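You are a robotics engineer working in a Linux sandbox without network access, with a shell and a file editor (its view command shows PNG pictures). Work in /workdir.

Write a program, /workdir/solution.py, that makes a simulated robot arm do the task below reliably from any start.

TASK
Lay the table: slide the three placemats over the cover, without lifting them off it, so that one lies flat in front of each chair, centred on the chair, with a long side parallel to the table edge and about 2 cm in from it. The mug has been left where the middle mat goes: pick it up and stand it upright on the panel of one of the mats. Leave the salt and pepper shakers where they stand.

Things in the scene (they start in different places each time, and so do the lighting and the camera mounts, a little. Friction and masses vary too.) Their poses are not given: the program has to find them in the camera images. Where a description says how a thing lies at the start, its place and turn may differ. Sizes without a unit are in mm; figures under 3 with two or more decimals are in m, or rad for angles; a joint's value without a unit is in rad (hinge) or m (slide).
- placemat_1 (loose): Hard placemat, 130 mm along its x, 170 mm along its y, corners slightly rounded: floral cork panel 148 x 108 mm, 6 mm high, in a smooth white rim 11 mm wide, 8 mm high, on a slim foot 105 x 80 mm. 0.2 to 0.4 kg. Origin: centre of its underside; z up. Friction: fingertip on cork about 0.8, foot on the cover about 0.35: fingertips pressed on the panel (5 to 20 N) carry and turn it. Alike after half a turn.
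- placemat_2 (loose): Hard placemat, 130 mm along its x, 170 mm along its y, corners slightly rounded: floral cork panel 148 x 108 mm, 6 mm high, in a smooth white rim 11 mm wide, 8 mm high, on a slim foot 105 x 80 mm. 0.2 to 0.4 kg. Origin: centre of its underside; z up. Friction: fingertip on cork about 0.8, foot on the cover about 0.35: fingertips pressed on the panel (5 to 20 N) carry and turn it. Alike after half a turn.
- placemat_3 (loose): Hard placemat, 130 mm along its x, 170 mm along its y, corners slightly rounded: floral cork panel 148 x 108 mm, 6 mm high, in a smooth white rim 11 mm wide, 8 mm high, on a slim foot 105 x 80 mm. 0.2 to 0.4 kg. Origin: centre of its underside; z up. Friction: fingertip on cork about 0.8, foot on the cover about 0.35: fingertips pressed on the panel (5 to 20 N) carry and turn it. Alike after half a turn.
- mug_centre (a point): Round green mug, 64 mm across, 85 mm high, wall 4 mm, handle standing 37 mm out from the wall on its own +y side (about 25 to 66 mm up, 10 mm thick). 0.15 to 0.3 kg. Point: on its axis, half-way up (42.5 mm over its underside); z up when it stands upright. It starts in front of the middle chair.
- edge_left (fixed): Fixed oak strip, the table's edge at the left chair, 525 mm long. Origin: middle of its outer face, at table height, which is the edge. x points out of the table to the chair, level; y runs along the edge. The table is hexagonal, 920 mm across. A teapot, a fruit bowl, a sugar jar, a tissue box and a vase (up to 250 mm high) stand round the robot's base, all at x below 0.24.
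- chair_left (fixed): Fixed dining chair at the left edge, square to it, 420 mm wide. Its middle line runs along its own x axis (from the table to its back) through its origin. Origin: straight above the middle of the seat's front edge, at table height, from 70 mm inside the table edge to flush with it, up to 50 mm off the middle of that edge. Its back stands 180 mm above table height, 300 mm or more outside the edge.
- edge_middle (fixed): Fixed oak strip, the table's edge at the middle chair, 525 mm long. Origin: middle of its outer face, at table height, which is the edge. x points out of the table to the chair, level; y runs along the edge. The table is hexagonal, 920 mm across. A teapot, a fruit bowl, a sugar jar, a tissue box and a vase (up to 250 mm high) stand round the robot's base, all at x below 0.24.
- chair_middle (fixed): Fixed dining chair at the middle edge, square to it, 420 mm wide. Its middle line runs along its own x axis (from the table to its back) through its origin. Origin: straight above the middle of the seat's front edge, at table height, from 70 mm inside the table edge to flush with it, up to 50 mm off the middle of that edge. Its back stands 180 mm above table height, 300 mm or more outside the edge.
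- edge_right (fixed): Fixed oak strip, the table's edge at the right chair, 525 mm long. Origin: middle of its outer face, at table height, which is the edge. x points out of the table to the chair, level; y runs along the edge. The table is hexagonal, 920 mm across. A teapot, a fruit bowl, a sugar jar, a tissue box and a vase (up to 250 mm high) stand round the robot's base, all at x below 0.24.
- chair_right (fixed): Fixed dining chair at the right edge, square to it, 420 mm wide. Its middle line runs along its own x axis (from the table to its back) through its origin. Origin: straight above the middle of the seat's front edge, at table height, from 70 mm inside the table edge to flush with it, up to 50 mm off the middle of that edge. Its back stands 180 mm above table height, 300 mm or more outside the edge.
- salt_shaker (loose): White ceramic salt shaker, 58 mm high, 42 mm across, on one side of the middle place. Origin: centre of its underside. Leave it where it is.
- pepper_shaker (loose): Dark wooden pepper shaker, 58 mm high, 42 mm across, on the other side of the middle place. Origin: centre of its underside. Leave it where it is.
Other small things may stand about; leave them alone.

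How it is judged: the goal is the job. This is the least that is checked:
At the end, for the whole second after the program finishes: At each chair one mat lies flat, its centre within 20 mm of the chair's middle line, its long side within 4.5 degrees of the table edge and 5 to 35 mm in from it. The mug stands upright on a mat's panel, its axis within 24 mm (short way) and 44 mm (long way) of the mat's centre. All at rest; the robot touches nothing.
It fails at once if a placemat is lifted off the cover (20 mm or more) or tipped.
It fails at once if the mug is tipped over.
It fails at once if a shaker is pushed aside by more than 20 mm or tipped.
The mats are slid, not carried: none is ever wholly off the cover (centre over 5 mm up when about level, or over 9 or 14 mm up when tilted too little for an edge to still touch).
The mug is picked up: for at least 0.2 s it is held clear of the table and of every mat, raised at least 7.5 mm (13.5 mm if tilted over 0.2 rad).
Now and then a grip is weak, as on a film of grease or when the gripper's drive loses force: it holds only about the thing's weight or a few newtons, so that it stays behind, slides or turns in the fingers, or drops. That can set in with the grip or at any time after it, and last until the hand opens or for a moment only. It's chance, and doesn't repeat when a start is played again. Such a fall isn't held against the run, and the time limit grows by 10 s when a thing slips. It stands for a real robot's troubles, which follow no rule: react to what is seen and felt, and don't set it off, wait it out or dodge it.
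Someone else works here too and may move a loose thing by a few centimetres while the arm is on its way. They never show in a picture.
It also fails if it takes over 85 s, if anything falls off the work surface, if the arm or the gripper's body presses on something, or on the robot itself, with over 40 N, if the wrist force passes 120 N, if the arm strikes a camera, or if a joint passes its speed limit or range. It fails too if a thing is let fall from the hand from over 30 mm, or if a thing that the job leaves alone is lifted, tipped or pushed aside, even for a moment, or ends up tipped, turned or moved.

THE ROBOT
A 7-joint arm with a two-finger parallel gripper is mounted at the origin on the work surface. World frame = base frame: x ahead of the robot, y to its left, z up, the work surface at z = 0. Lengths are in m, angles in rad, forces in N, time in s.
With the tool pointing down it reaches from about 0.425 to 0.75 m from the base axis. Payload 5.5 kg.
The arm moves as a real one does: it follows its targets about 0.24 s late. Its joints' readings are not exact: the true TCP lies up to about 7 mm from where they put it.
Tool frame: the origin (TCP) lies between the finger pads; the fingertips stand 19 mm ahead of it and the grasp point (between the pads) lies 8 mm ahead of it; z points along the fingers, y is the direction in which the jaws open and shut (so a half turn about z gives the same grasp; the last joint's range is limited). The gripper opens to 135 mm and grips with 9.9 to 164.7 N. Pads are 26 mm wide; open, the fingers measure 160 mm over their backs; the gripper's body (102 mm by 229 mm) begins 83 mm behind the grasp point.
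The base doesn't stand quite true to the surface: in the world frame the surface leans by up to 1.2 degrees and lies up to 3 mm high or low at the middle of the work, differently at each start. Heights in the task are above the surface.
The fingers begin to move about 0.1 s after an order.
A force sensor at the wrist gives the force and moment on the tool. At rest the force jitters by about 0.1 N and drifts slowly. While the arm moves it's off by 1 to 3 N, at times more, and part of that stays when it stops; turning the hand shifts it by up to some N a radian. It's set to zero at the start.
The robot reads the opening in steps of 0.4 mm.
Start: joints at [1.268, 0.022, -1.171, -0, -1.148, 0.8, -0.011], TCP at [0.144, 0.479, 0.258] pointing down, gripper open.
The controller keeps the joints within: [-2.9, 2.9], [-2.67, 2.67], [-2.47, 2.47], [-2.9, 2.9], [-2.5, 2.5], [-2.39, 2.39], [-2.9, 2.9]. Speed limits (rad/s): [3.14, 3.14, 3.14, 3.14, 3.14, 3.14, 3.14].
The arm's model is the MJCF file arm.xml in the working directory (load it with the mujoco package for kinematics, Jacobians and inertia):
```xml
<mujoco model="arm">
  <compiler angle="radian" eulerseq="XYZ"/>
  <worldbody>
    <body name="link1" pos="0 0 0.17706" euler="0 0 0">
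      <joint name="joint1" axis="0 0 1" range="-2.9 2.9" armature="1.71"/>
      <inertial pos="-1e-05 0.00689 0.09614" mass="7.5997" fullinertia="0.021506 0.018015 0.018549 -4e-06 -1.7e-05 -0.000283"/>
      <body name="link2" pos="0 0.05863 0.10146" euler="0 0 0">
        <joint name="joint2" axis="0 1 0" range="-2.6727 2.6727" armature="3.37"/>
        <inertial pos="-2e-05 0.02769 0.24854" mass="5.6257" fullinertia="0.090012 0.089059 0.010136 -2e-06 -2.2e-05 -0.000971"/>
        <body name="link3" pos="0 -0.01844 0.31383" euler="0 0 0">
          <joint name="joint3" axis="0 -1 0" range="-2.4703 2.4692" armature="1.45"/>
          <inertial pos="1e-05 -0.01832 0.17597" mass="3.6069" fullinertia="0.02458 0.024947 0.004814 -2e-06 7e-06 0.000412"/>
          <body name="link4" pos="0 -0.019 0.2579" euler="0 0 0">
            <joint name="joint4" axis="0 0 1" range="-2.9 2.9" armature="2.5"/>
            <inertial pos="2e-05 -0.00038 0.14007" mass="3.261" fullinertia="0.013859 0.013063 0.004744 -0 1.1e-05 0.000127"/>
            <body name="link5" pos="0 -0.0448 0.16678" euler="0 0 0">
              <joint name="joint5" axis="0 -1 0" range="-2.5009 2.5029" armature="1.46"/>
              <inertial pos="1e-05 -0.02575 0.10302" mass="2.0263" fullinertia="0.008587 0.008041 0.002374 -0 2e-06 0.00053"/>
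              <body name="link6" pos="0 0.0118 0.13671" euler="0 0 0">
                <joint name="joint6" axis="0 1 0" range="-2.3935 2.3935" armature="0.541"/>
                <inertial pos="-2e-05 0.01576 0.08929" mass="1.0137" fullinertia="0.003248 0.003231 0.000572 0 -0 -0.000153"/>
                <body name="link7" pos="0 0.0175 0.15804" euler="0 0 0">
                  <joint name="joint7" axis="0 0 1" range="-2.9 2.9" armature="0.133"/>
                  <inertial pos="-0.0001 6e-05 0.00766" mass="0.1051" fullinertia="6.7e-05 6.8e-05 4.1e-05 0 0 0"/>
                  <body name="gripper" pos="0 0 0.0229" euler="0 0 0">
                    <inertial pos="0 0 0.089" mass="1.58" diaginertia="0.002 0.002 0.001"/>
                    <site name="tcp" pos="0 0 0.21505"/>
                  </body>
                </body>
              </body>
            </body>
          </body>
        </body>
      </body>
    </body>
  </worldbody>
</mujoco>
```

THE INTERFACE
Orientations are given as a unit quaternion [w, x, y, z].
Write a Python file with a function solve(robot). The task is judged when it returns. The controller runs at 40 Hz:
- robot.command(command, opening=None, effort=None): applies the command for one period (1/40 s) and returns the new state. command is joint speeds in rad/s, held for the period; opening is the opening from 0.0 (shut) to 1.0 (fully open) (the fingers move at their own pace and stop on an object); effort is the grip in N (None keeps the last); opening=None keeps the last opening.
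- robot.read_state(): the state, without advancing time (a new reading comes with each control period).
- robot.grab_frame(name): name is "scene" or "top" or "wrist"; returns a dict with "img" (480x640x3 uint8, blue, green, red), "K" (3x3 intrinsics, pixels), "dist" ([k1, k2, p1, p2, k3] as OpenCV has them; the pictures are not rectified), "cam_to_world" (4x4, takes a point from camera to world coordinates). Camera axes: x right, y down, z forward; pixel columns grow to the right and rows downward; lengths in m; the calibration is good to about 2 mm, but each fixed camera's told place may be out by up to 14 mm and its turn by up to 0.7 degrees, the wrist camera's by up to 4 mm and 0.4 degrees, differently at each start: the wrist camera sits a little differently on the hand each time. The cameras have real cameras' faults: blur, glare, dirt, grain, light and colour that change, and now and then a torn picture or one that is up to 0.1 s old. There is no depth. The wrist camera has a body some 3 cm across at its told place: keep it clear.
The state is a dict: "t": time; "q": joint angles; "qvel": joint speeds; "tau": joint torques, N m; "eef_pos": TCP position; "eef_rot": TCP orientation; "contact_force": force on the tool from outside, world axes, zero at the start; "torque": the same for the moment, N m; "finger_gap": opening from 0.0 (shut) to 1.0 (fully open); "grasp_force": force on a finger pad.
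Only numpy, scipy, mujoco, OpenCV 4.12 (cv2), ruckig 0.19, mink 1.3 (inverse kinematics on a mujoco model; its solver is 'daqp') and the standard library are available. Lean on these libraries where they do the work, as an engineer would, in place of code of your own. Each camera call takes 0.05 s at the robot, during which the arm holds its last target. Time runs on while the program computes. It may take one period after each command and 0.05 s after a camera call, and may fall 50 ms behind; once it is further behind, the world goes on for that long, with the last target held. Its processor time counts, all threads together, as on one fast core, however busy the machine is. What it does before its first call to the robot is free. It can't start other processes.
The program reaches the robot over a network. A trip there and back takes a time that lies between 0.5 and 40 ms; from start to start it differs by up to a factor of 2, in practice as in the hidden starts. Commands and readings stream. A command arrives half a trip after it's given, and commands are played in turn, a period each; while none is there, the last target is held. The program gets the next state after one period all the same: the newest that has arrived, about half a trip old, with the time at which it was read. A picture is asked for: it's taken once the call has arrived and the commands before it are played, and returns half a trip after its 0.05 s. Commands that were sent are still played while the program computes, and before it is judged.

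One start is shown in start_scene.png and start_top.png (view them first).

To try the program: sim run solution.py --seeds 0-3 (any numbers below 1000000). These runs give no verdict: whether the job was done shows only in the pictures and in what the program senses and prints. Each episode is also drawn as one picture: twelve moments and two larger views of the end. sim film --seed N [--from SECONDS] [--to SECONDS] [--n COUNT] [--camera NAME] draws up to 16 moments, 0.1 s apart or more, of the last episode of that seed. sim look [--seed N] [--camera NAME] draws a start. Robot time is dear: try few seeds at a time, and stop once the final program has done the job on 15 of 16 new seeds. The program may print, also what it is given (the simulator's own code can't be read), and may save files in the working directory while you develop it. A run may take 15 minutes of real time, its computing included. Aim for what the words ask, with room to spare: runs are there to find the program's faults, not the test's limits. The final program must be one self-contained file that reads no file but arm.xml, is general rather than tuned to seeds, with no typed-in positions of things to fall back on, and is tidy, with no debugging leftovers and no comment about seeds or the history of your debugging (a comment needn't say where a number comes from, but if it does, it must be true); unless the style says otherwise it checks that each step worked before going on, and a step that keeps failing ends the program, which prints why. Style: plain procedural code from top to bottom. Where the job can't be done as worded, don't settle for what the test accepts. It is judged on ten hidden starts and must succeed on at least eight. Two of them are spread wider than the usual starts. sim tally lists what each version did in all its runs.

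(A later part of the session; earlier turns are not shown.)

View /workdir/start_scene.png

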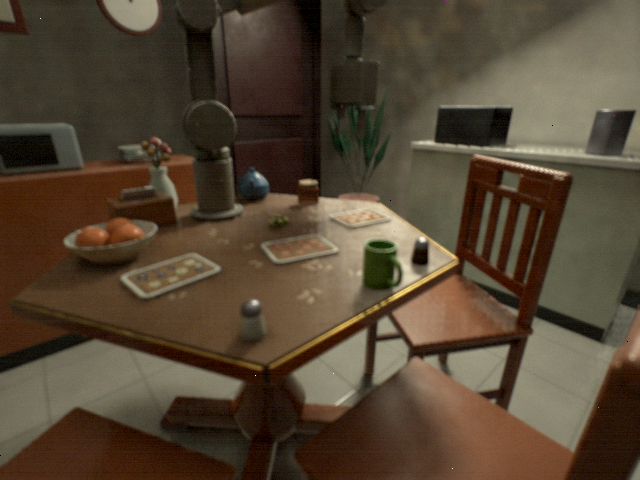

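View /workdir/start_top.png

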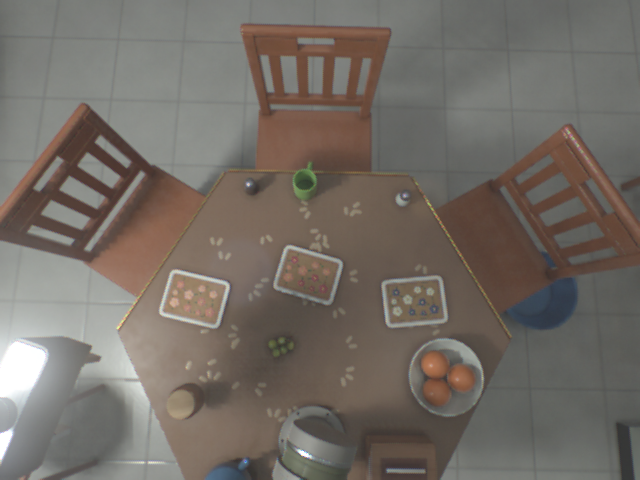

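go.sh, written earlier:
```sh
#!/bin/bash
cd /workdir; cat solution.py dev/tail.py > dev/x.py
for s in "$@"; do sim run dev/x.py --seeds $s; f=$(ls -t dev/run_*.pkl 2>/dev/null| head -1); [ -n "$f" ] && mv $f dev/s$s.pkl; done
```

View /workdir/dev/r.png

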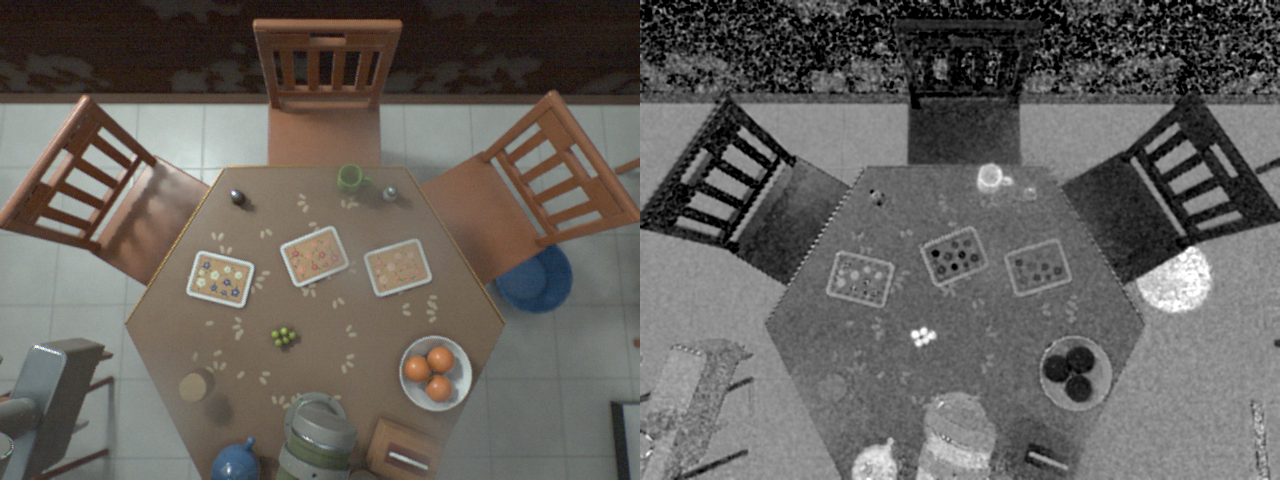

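```bash
cd /workdir; python - <<'E'
import sys; sys.path.insert(0,'dev'); from ed import Ed
e=Ed('solution.py'); rep=e.rep
rep("    return np.log(colours + 10) @ np.float32([-0.3, 1.0, -0.7])\n","    blue, green, red = np.moveaxis(np.log(colours + 10), -1, 0)\n    return green - np.maximum(0.7 * red + 0.3 * blue, blue)\n")
rep("MAT_OUTLINE =","LIP_LINE = (MUG_RADIUS - MUG_WALL / 2) * CIRCLE\nMAT_OUTLINE =")
rep("def mat_error(",'''def inside(points, edges):
    """How far points lie within the table's edges."""
    return np.min([-local(points, edge)[..., 0] for edge in edges], 0)


def mat_error(''')
rep("np.min([-local(scene.points, edge)[..., 0] for edge in scene.edges], 0)","inside(scene.points, scene.edges)")
e.between("def find_mug(","def find_clutter",'''def find_mug(frame, edges, low, high, floor):
    """Pose of the upright mug, yaw being the handle's direction, or None. Its lip is a bright ring round green."""
    z = floor + MUG_HEIGHT
    points = grid(low, high, 0.002)
    colours, seen = sample(frame, points, z)
    on_table = seen & (inside(points, edges) > 0.01)
    if not on_table.any():
        return None
    green = greenness(blur(colours, 0.8))
    green -= np.median(green[on_table])
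    within = blur(green, 6)
    score = match_line(frame, points, z, brightness, LIP_LINE, np.zeros(1))[0] * np.clip(within, 0, 0.2) * on_table
    best = np.unravel_index(score.argmax(), score.shape)
    ring, _, agree = fit_line(frame, [*points[best], 0], z, (LIP_LINE, CIRCLE), brightness, MUG_WALL, (6, 4), False)
    if agree.mean() < 0.65 or within[best] < 0.08:
        return None

    window = tuple(slice(max(i - 60, 0), i + 60) for i in best)
    points, votes = points[window], np.clip(green[window] / min(0.15, 0.5 * within[best]), 0, 1.5) - 0.5
    body = mug_outline(frame, points, z, ring[:2] + (MUG_RADIUS + 0.003) * CIRCLE, (floor, z))
    votes[body | ~seen[window]] = 0
    heights = floor + np.array([0.025, 0.066])
    yaw = max(np.radians(np.arange(-180, 180, 5)),
              key=lambda a: votes[mug_outline(frame, points, z, placed(HANDLE, [*ring[:2], a]), heights)].sum())
    return np.array([*ring[:2], yaw])


''')
e.between("def approach_mug","def lip_picture",'''def mug_below(arm, scene, floor):
    """The mug's pose as the wrist camera sees it, or None."""
    settle(arm)
    return find_mug(picture(arm, "wrist", 2), scene.edges, arm.pose[:2] - 0.16, arm.pose[:2] + 0.16, floor)


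def approach_mug(arm, scene, floor):
    """Bring the open jaws to just above the mug. Returns the opening to go down with, or None."""
    height = floor + MUG_LOOK_HEIGHT
    for _ in range(4):
        yaw, opening = plan_grasp(scene)
        move(arm, [*scene.mug[:2], height, yaw], opening=1.0, effort=GRIP_FORCE)
        mug = mug_below(arm, scene, floor)
        if mug is None:
            height = floor + MUG_LOOK_HEIGHT + 0.08
            continue
        scene.mug = mug
        if np.linalg.norm(mug[:2] - arm.pose[:2]) < 0.012 and abs(wrap(mug[2] - yaw, np.pi)) < 0.8:
            return opening
    return None


''')
rep("SURVEY_HEIGHT, HOVER_HEIGHT = 0.28, 0.16","SURVEY_HEIGHT, HOVER_HEIGHT, MUG_LOOK_HEIGHT = 0.28, 0.16, 0.14")
rep('''def set_mug_down(arm, lowest):
    """Lower the mug until it stands, and let go."""''','''def set_mug_down(arm, scene, lowest, floor):
    """Lower the mug until it stands, let go and look at it. Says whether it is upright."""''')
rep('''    set_jaws(arm, PRESS_OPENING)
''','''    set_jaws(arm, 2 * MUG_RADIUS + 0.028)
    rise(arm, floor + MUG_LOOK_HEIGHT + 0.01)
    for _ in range(3):
        mug = mug_below(arm, scene, floor)
        if mug is not None:
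            scene.mug = mug
            return True
    return False
''')
rep("set_mug_down(arm, floor + GRIP_HEIGHT - 0.006)","set_mug_down(arm, scene, floor + GRIP_HEIGHT - 0.006, floor)")
e.between("    standing = scene.floors","# ---------------------------------------------------------------- the job",'''    panel = scene.floors[index] + PANEL_TOP
    move(arm, [*goal[:2], panel + GRIP_HEIGHT + 0.011, goal[2]], speed=0.1)
    if not set_mug_down(arm, scene, panel + GRIP_HEIGHT - 0.012, panel):
        return "the mug is not seen standing on the mat"
    scene.mug -= scene.offsets[index]
    return None


''')
rep("find_mug(frame, WORK_AREA[0] + [0.1, 0], WORK_AREA[1], 0.0)","find_mug(frame, scene.edges, *WORK_AREA, 0.0)")
e.save()
e=Ed('dev/t6.py'); e.rep("find_mug(w,","find_mug(w,sc.edges,"); e.save()
E
python dev/t6.py | cut -d']' -f1 --complement | paste - - - -
cat > dev/t5.py <<'E'
import pickle,sys,glob
src=open('solution.py').read().replace("    if agree.mean() < 0.65 or","    second=score[np.linalg.norm(points-points[best],axis=-1)>.02].max(); print('  %.2f/%.2f ag %.2f g %.2f'%(score[best],second,agree.mean(),within[best]),end='')\n    if agree.mean() < 0.65 or")
exec(src)
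np.set_printoptions(precision=1,suppress=True,linewidth=200); k=np.array([1000,1000,57.3])
D=pickle.load(open('dev/s0.pkl','rb')); L=D['log']; E=D['scene'].edges
def A(fs):
    it=iter(fs*9); return SimpleNamespace(robot=SimpleNamespace(grab_frame=lambda n: next(it)))
for t in (2.6,16.6,17.8,53.8,66.4,4.7,32.2):
    a=A([dict(f,img=cv2.imdecode(f['img'],1)) for tt,n,f in D['frames'] if abs(tt-t)<.06]); p=L[np.argmin(abs(L[:,0]-t)),1:5]
    m=find_mug(picture(a,'wrist',2),E,p[:2]-.16,p[:2]+.16,0.0); print(t,None if m is None else m*k)
for fs in [pickle.load(open(f'dev/c{i}.pkl','rb'))['top'] for i in range(16)]+[[f for n,f in pickle.load(open(fn,'rb')) if n=='top'] for fn in sorted(glob.glob('dev/v_*'))]:
    f,sc=look_from_above(A(fs)); print(sc.mug*k)
E
python dev/t5.py
```

```text
 [ 1.1  0.4 -0.3]	 [ 0.5  5.1 -0.2]	 [ 1.8  2.3 -0.1]	 [ 0.  -1.   0.2]
 [2.  2.4 4. ]	 [ 2.2 -0.1 -0.6]	 [ 1.2  0.7 -0.3]	 [ 0.3 -1.7  0. ]
 [ 3.4 -4.4  0.2]	 [ 0.9  1.  -1.1]	 [ 0.8 -0.8 -0. ]	 [ 1.9 -1.7 -0.5]
 [3.  1.4 4.8]	 [ 1.8  4.3 -0.6]	 [1.1 3.9 0. ]	 [ 0.8  0.8 -0.8]
 [ 0.6  0.2 -0.8]	 [ 0.  -0.2 -0. ]	 [0.  1.6 5.1]	 [ 0.9 -1.3 -0.6]
 [ 7.6 -4.6 -0.3]	 [ 2.4  1.4 -0.4]	 [-0.   2.1 -0.5]	 [ 4.2 -4.1 -1.1]
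 [ 0.3  0.7 -0.1]	 [-0.9 -0.1  0. ]	 [ 1.7  3.1 -1. ]	 [-0.   2.9  0.5]
 [-0.6 -0.   0.5]			
  0.29/0.04 ag 1.00 g 0.442.6 [658.6 -48.8 150. ]
  0.30/0.02 ag 1.00 g 0.4616.6 [657.7 -46.5 155. ]
  0.30/0.03 ag 0.94 g 0.4317.8 [657.5 -47.4 155. ]
  0.27/0.08 ag 0.97 g 0.4653.8 [ 503.6 -263.   130. ]
  0.27/0.08 ag 0.91 g 0.3666.4 [ 499.1 -270.1  125. ]
  0.05/0.04 ag 0.78 g 0.114.7 [ 240.  -260.6  -40. ]
  0.05/0.05 ag 0.56 g 0.0932.2 None
  0.33/0.06 ag 1.00 g 0.42[669.7 -46.4 150. ]
  0.35/0.05 ag 1.00 g 0.33[571.9 -32.3 -85. ]
  0.31/0.04 ag 1.00 g 0.42[ 597.6 -112.4    0. ]
  0.31/0.05 ag 1.00 g 0.44[ 600.  -114.8 -180. ]
  0.32/0.05 ag 1.00 g 0.33[583.2 -70.5 -30. ]
  0.31/0.06 ag 0.94 g 0.47[680.7 -55.  115. ]
  0.30/0.05 ag 1.00 g 0.41[641.2 -55.6 -95. ]
  0.33/0.05 ag 0.97 g 0.42[581.  -51.9 115. ]
  0.32/0.06 ag 1.00 g 0.45[566.9  70.3 -95. ]
  0.33/0.05 ag 1.00 g 0.32[ 667.    91.4 -125. ]
  0.30/0.04 ag 1.00 g 0.18[619.  -47.5 140. ]
  0.33/0.04 ag 1.00 g 0.46[657.8 -73.8 -50. ]
  0.32/0.04 ag 1.00 g 0.46[642.2  38.1  30. ]
  0.34/0.05 ag 1.00 g 0.29[650.7 -48.4  80. ]
  0.33/0.06 ag 1.00 g 0.32[654.9  11.2 170. ]
  0.34/0.06 ag 1.00 g 0.39[588.5  -0.  170. ]
  0.32/0.04 ag 1.00 g 0.39[639.2  35.1 170. ]
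  0.34/0.07 ag 1.00 g 0.38[ 616.4 -153.4   95. ]
  0.32/0.05 ag 1.00 g 0.41[614.  -77.4  70. ]
  0.31/0.05 ag 1.00 g 0.44[593.7 -14.1 -65. ]
  0.33/0.06 ag 1.00 g 0.39[678.9 -25.4 120. ]
  0.33/0.06 ag 1.00 g 0.42[551.6 -37.7 -25. ]
  0.31/0.04 ag 1.00 g 0.44[ 637.9 -151.9 -125. ]
  0.35/0.04 ag 1.00 g 0.34[602.9  61.9 -40. ]
  0.33/0.04 ag 1.00 g 0.39[583.1 -69.8 165. ]
  0.31/0.05 ag 1.00 g 0.40[600.3  -0.7 -50. ]
  0.31/0.04 ag 1.00 g 0.38[596.6 -93.   20. ]
  0.32/0.04 ag 1.00 g 0.42[604.6 -61.4  45. ]
  0.35/0.05 ag 1.00 g 0.38[614.1 116.2 115. ]
  0.33/0.04 ag 1.00 g 0.42[ 562.9  -29.8 -135. ]
  0.32/0.07 ag 1.00 g 0.26[ 590.7 -153.3  110. ]
  0.31/0.04 ag 1.00 g 0.17[595.7 -39.3  70. ]
  0.31/0.05 ag 0.97 g 0.44[622.9 -30.2 -20. ]
  0.34/0.05 ag 1.00 g 0.30[618.5  -9.2 150. ]
  0.32/0.07 ag 1.00 g 0.39[ 643.4 -157.2  100. ]
  0.31/0.05 ag 1.00 g 0.38[602.2 -35.  -95. ]
  0.30/0.05 ag 0.94 g 0.40[587.9  34.3   5. ]
  0.20/0.05 ag 1.00 g 0.12[679.8 -82.3 -95. ]
  0.32/0.05 ag 1.00 g 0.31[581.1  15.3  50. ]
  0.32/0.05 ag 1.00 g 0.36[ 655.1  -53.4 -145. ]
  0.32/0.04 ag 1.00 g 0.21[656.4 -59.4  35. ]
  0.32/0.04 ag 1.00 g 0.42[590.7 107.5  45. ]
  0.35/0.05 ag 1.00 g 0.21[ 646.9  -39.6 -145. ]
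  0.31/0.07 ag 1.00 g 0.43[651.5 -91.8 125. ]
  0.30/0.04 ag 0.97 g 0.34[ 630.3  -13.2 -125. ]
```

```bash
cd /workdir; sed -i 's/if agree.mean() < 0.65 or within\[best\] < 0.08:/if score[best] < 0.11 or agree.mean() < 0.65:/' solution.py; dev/go.sh 120 107 119; python dev/clut.py 120 107 119; python dev/show.py 120
```

View /workdir/dev/m.png

View /workdir/dev/r.png

```text
seed 120: ran (56.39 s, 1.27 s of it while the program computed)
  peaks (forces smoothed over 0.04 s; joint_speed as a share of its limit): {'wrist_N': 31.19, 'joint_speed': 0.62}
  printed:
       [0.0] find_mug [587.9  34.3   5. ]
       [2.6] survey corr [-12.4   9.1   0.3]
       [5.9] approach_mat diff [ 0.8  3.3 -0.2] floor -2.0
       [7.7] touch_panel -0.7
       [12.3] drag True [100.5 -40.9 -60.4]
       [13.4] drag True [ 9.1  2.  -1.5]
       [13.4] slide_mat err [ 0.4 -1.2 -0. ]
    14.2 s: slide_mat (right): done
       [18.1] approach_mat diff [10.  -1.3  0. ] floor -8.2
       [19.9] touch_panel -7.0
       [25.2] drag True [79.4  3.1 79.2]
       [26.5] drag True [17.  -2.6 -2. ]
       [26.5] slide_mat err [ 0.4  0.5 -0.2]
    27.4 s: slide_mat (left): done
       [29.3] find_mug [582.4  42.7   0. ]
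       [31.5] set_jaws 62.2
       [38.5] set_jaws 91.7
       [39.5] find_mug [475.1 308.   60. ]
    39.7 s: move_mug (left): done
       [43.0] approach_mat diff [ 5.6 -2.1  0.2] floor -5.0
       [44.9] touch_panel -4.8
       [50.1] drag True [221.6 -81.4   8.3]
       [51.4] drag True [13.7 -4.3  2.2]
       [51.4] slide_mat err [-0.  -0.5 -0.1]
    52.3 s: slide_mat (middle): done
       [54.6] find_mug [463.  311.9  60. ]
       [54.6] inspect [-2.   2.  -0.2 -1.9  1.   0.3 -0.1 -1.5  0.1]
    left mat: 22 mm from the edge, +2 mm off the chair's line, -0.2 degrees
    middle mat: 22 mm from the edge, +1 mm off the chair's line, +0.3 degrees
    right mat: 20 mm from the edge, -1 mm off the chair's line, +0.1 degrees
    The table is laid; the mug is 5 mm from the middle of the left mat.
seed 120 drawn, picture: /workdir/pics/film_55_120.png
1 run
seed 107: ran (53.04 s, 1.29 s of it while the program computed)
  peaks (forces smoothed over 0.04 s; joint_speed as a share of its limit): {'wrist_N': 31.53, 'joint_speed': 0.54}
  printed:
       [0.0] find_mug [ 637.9 -151.9 -125. ]
       [2.6] survey corr [-4.2  7.7  0.3]
       [6.0] approach_mat diff [-1.1  6.1  0.4] floor -4.4
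       [7.4] touch_panel 0.2
       [11.4] drag True [123.5  11.3 -49. ]
       [12.6] drag True [ 8.2  1.3 -1.2]
       [12.6] slide_mat err [ 0.4 -0.4 -0.1]
    13.4 s: slide_mat (right): done
       [17.3] approach_mat diff [3.6 3.8 0.7] floor -10.0
       [18.5] touch_panel -4.3
       [24.2] drag True [63.5 10.5 84. ]
       [25.4] drag True [10.6 -4.4  0.7]
       [25.4] slide_mat err [0.6 0.3 0.2]
    26.3 s: slide_mat (left): done
       [28.3] find_mug [ 632.7 -142.1 -125. ]
       [30.6] set_jaws 62.2
       [38.1] set_jaws 91.7
       [39.3] find_mug [ 445.  -324.9  120. ]
    39.5 s: move_mug (right): done
       [42.8] approach_mat diff [-1.6  3.4  0.3] floor -7.5
       [44.0] touch_panel -2.3
       [48.1] drag True [215.3  84.6  11.8]
       [48.1] slide_mat err [-2.4  1.7 -1. ]
    48.9 s: slide_mat (middle): done
       [51.3] find_mug [ 446.  -330.8  120. ]
       [51.3] inspect [ 1.3  0.4  0.5 -5.2  2.7 -0.4 -2.8  0.4 -0.3]
    left mat: 19 mm from the edge, +0 mm off the chair's line, +0.5 degrees
    middle mat: 25 mm from the edge, +3 mm off the chair's line, -0.4 degrees
    right mat: 23 mm from the edge, +0 mm off the chair's line, -0.3 degrees
    The table is laid; the mug is 3 mm from the middle of the right mat.
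seed 107 drawn, picture: /workdir/pics/film_56_107.png
1 run
seed 119: ran (52.11 s, 1.24 s of it while the program computed)
  peaks (forces smoothed over 0.04 s; joint_speed as a share of its limit): {'wrist_N': 33.67, 'joint_speed': 0.56}; upsets: ['placemat_1 was moved 27 mm at 15.2 s']
  printed:
       [0.0] find_mug [ 643.4 -157.2  100. ]
       [2.6] survey corr [  1.  -12.8  -0.3]
       [6.0] approach_mat diff [ 1.2 -2.   0.3] floor -7.8
       [7.8] touch_panel -6.8
       [11.5] drag True [136.2 -17.2 -40.8]
       [12.7] drag True [ 6.7 -5.1 -1.3]
       [12.7] slide_mat err [-0.3  0.4  0.3]
    13.5 s: slide_mat (right): done
       [18.2] approach_mat diff [-26.9  -7.8   0.4] floor -2.6
       [20.2] touch_panel -2.6
       [24.2] drag True [109.8  63.9  75.2]
       [24.2] slide_mat err [-3.2  0.9  0.1]
    25.1 s: slide_mat (left): done
       [28.4] approach_mat diff [-0.2  0.1  0.1] floor -3.9
       [30.3] touch_panel -3.8
       [34.1] drag True [199.1 -12.6  -1.6]
       [35.1] drag True [ 3.5 -2.3 -0.9]
       [35.1] slide_mat err [ 0.7  0.1 -0.3]
    35.9 s: slide_mat (middle): done
       [37.8] find_mug [ 642.4 -177.3  105. ]
       [40.1] set_jaws 62.6
       [46.8] set_jaws 91.7
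       [47.9] find_mug [ 643.5   31.1 -175. ]
    48.1 s: move_mug (middle): done
       [50.4] find_mug [ 645.2   30.2 -180. ]
       [50.4] inspect [ 1.4 -4.5 -0.1  0.9 -1.7 -0.6 -0.8  3.8 -0.2]
    left mat: 19 mm from the edge, -4 mm off the chair's line, -0.1 degrees
    middle mat: 19 mm from the edge, -2 mm off the chair's line, -0.6 degrees
    right mat: 21 mm from the edge, +4 mm off the chair's line, -0.2 degrees
    The table is laid; the mug is 4 mm from the middle of the middle mat.
seed 119 drawn, picture: /workdir/pics/film_57_119.png
1 run
```

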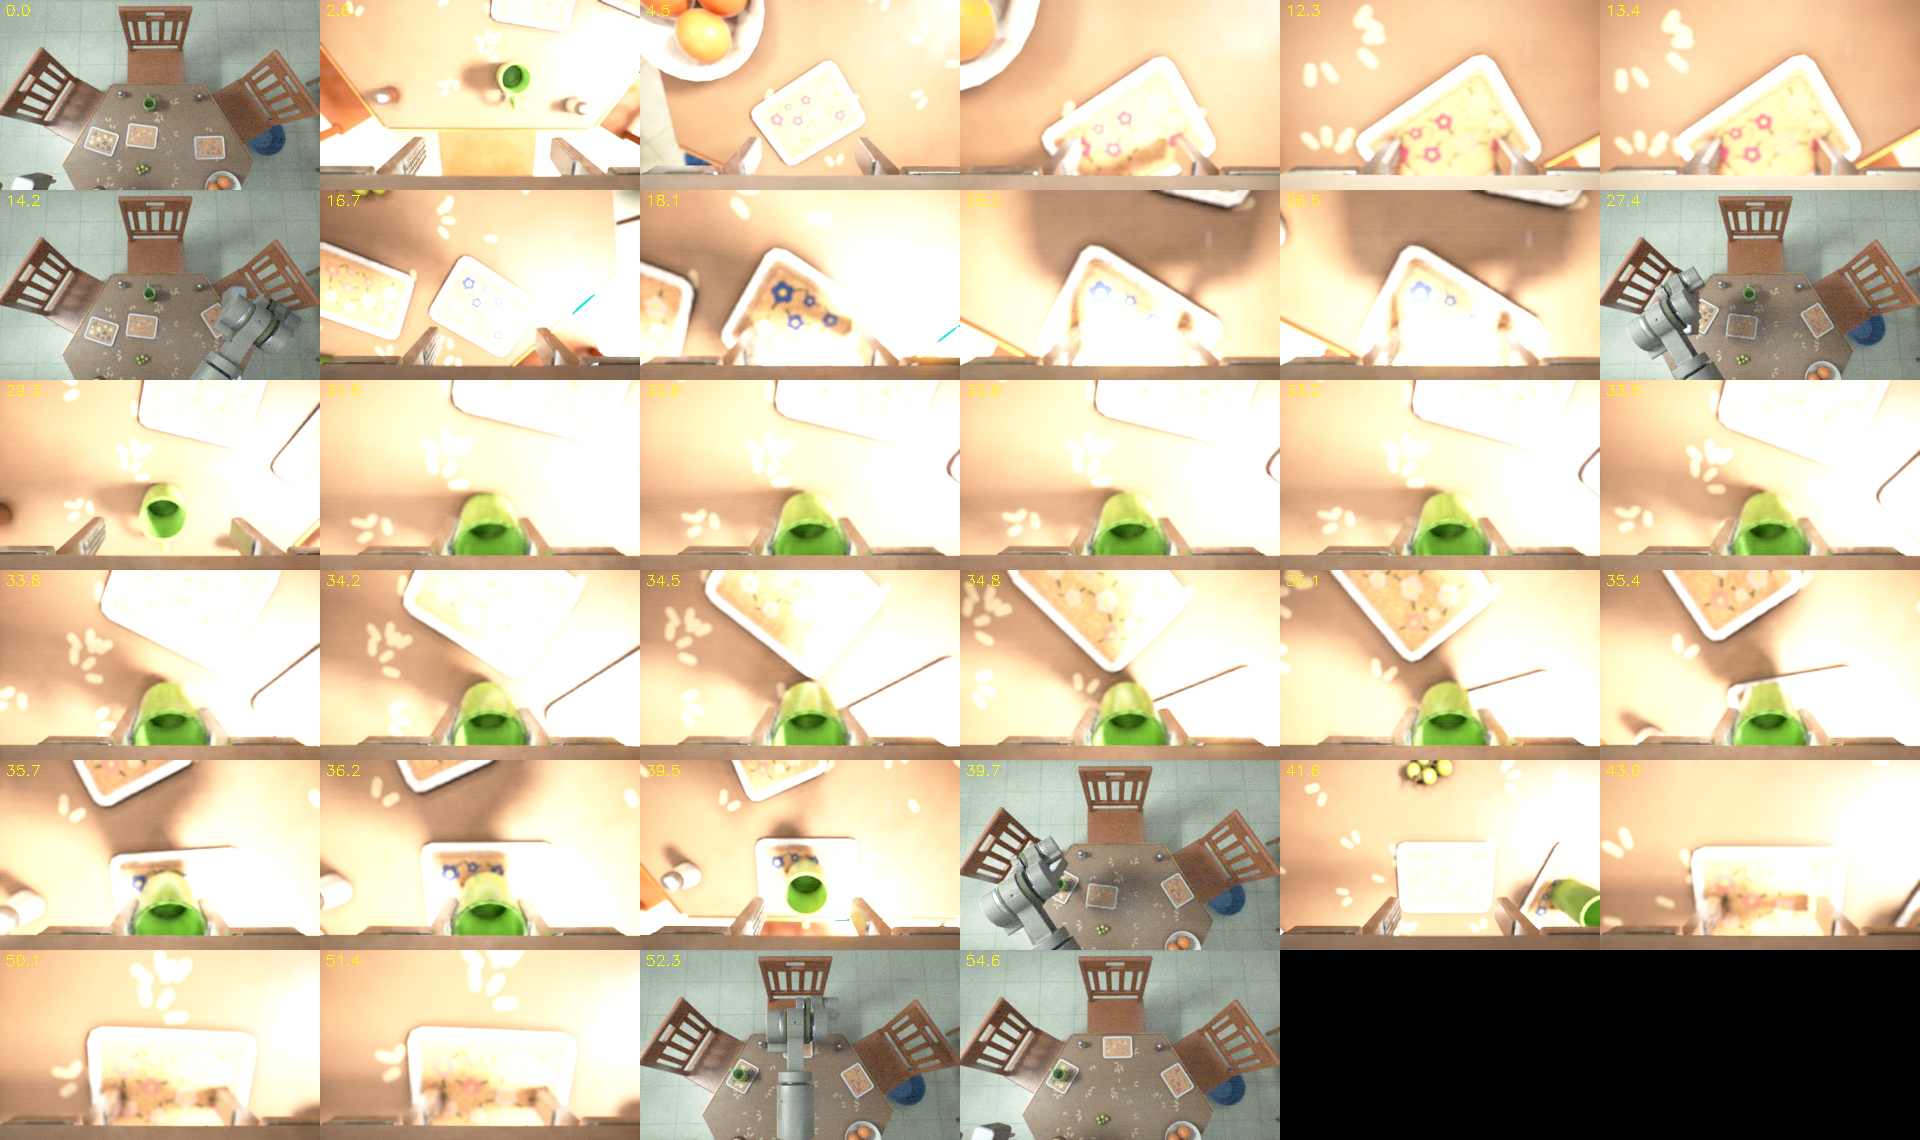

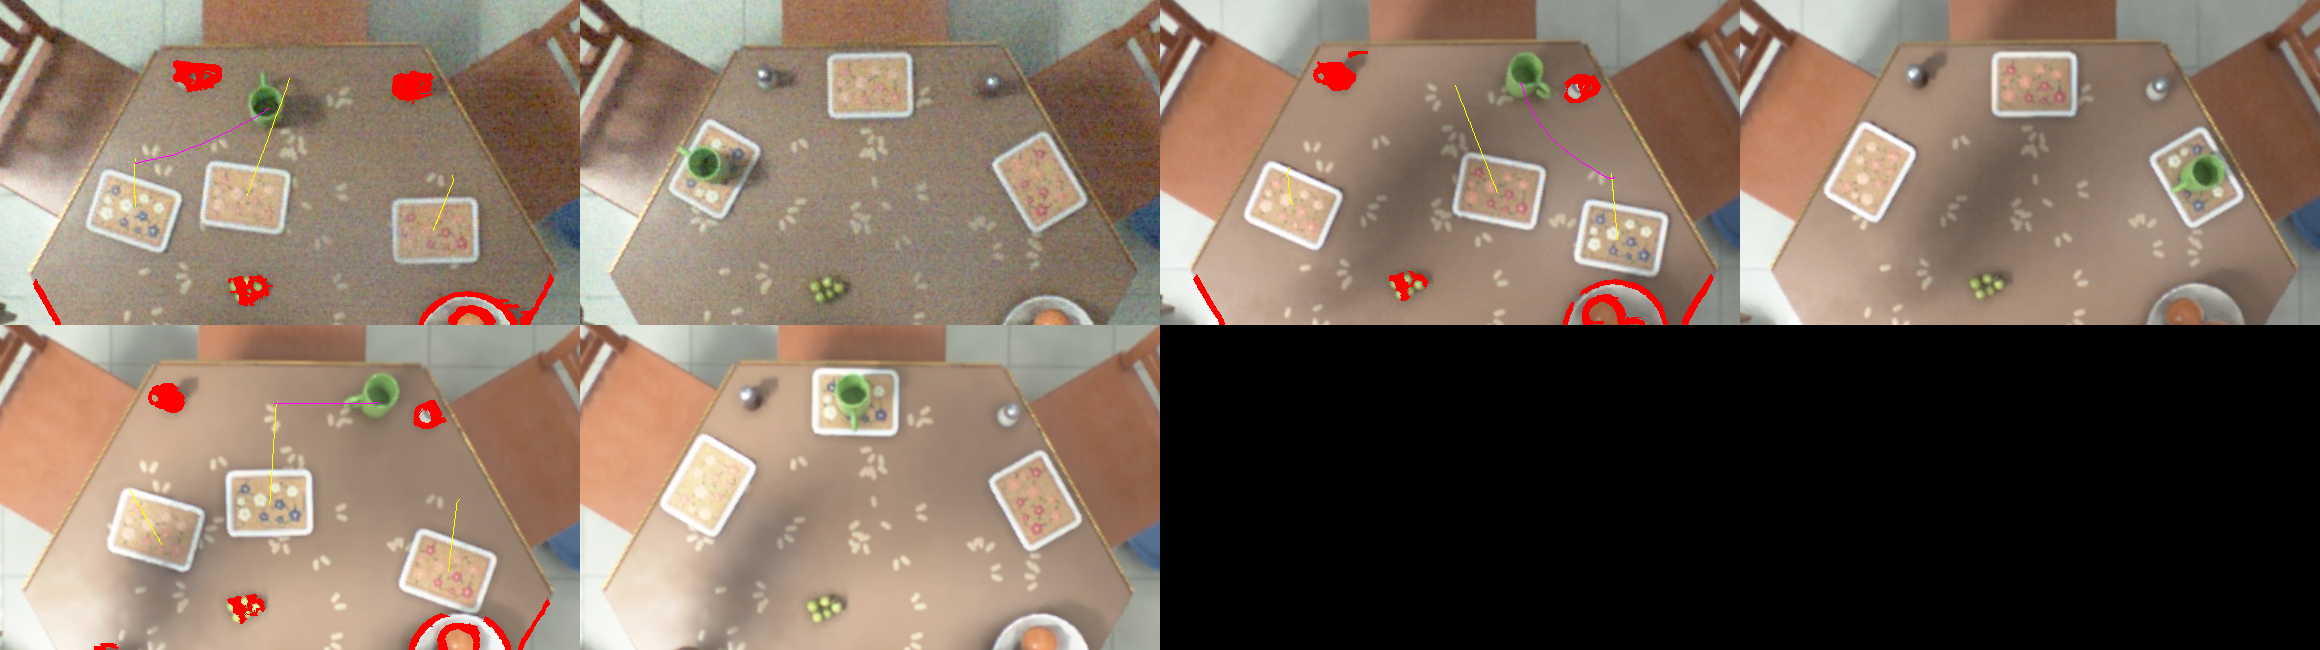

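```bash
cd /workdir; python - <<'E'
import sys; sys.path.insert(0,'dev'); from ed import Ed
e=Ed('solution.py'); rep=e.rep
e.between("    for _ in range(4):\n        settle(arm)\n        found = find_mats","def slide_mat",'''    earlier = None
    for _ in range(4):
        settle(arm)
        frame, low, high = picture(arm, "wrist", 2), pose[:2] - 0.07, pose[:2] + 0.07
        found = find_mats(frame, low, high, 1, scene.floors[index], 0.45)
        if not found:
            move(arm, [*pose[:2], MUG_LOOK_HEIGHT, yaw])
            continue
        mat = found[0]
        pose, yaw = mat.pose, yaw + wrap(mat.pose[2] + skew - yaw, np.pi)
        if np.linalg.norm(pose[:2] - arm.pose[:2]) > 0.015:
            move(arm, [*pose[:2], HOVER_HEIGHT, yaw])
            continue
        if mug_host(scene) == index:
            mug = find_mug(frame, scene.edges, low - 0.06, high + 0.06, mat.floor + PANEL_TOP)
            if mug is None or abs(local(mug[:2], pose)[1]) > 0.012:
                return None

        # The mat must still lie where it did: by a look from close up, or else by a second one from above.
        move(arm, [*pose[:2], mat.floor + RIM_TOP + FINGERTIP + 0.010, yaw], speed=0.35)
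        settle(arm)
        for other in (fit_mat(picture(arm, "wrist", 2), pose, mat.floor, 0.3, False), earlier):
            if other and np.all(np.abs(mat_error(other.pose, pose)) < [0.005, 0.005, 0.06]):
                return mat
        earlier = mat
        rise(arm, HOVER_HEIGHT)
    return None


''')
rep('"the wrist camera did not find the mat"','"the wrist camera did not show a clear panel"')
rep('''        if update_mats(scene, frame, 0.6) and update_mug(scene, frame):
            return
    raise Failure("the top camera no longer shows three mats and an upright mug")''','''        if update_mats(scene, frame, 0.55) and update_mug(scene, frame):
            return
    raise Failure("the top camera no longer shows three mats and an upright mug")''')
e.save()
E
cat solution.py dev/tail.py > dev/x.py; cat >> dev/x.py <<'E'
_n=[0,0]
_hs=has_slipped
def has_slipped(arm,grip):
    _n[0]+=1
    r=_hs(arm,grip)
    if _n[0]==5: print('DROP',_now()); step(arm,arm.pose,opening=0.0655/0.135)
    return r
_mm=move_mug
def move_mug(arm,scene,index):
    r=_mm(arm,scene,index)
    if r is None and not _n[1]:
        _n[1]=1; g=scene.goals[index]; g[:2]=placed(np.array([-.02,.02]),g); g[2]+=.15; print('GOAL SHIFT')
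    return r
E
sim run dev/x.py --seeds 123; mv dev/run_*.pkl dev/s123.pkl; python dev/show.py 123
```

View /workdir/dev/m.png

```text
seed 123: ran (85.18 s, 1.67 s of it while the program computed)
  peaks (forces smoothed over 0.04 s; joint_speed as a share of its limit): {'wrist_N': 33.64, 'joint_speed': 0.65}; upsets: ['placemat_1 was moved 18 mm at 3.6 s']
  printed:
       [0.0] find_mug [679.8 -82.3 -95. ]
       [2.6] survey corr [-15.2 -21.9   0.4]
       [6.7] approach_mat diff [15.1  1.1 -0.5] floor -3.7
       [8.5] touch_panel -2.2
       [12.8] drag True [ 30.5 -87.9 -76.1]
       [14.1] drag True [11.  -3.  -5.1]
       [14.1] slide_mat err [-0.1 -0.6 -0.3]
    15.0 s: slide_mat (right): done
       [18.7] approach_mat diff [ 9.   1.9 -0.5] floor 1.5
       [20.4] touch_panel 2.9
       [24.4] drag True [74.5 54.6 73.8]
       [25.5] drag True [6.3 1.7 2.1]
       [25.5] slide_mat err [0.7 2.1 0.1]
    26.4 s: slide_mat (left): done
       [29.0] find_mug [667.2 -98.5 -95. ]
       [31.3] set_jaws 63.0
    DROP 33.6583
       [34.0] lip_shift 9.5 grasp 0
       [34.0] lip_shift 10.0 grasp 0
       [37.4] set_jaws 91.7
       [38.6] find_mug [ 553.7 -154.2 -105. ]
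    38.8 s: move_mug (right): the mug slipped in the jaws
       [41.2] find_mug [ 552.3 -157.8 -100. ]
       [41.2] inspect [   2.9    2.3    0.2 -188.1   28.4   22.3    6.    -2.2   -0. ]
       [45.1] approach_mat diff [ 2.8  4.7 -0.7] floor -1.4
       [46.9] touch_panel -0.3
       [51.1] drag True [186.7 -26.5 -22.3]
       [52.4] drag True [ 7.5 -1.5 -4.8]
       [52.4] slide_mat err [ 0.3 -1.5  0.1]
    53.2 s: slide_mat (middle): done
       [54.8] find_mug [ 553.8 -154.  -105. ]
       [57.0] set_jaws 64.5
       [63.6] set_jaws 91.7
       [64.7] find_mug [642.5 -26.1 110. ]
    GOAL SHIFT
    64.9 s: move_mug (middle): done
       [66.8] find_mug [643.4 -28.  -20. ]
       [68.4] find_mug [641.8 -25.4 105. ]
       [70.0] find_mug [643.1 -27.9 -20. ]
       [71.7] find_mug [641.7 -25.3 105. ]
    71.9 s: move_mug (right): the wrist camera did not find the mug
       [74.1] find_mug [641.1 -28.7 -15. ]
       [74.1] inspect [  2.8   2.2   0.1  16.9 -21.5  -8.8   5.9  -2.3   0.1]
       [76.7] find_mug [642.7 -26.5 -15. ]
       [78.1] approach_mat diff [ 2.3  1.6 -0.6] floor -3.0
       [80.0] touch_panel -2.6
       [82.5] drag True [-22.1  16.    8.8]
       [82.5] slide_mat err [ 0.8  2.5 -0.9]
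    83.3 s: slide_mat (middle): done
    Stopped: there is no time for another move
seed 123 drawn, picture: /workdir/pics/film_58_123.png
1 run
```

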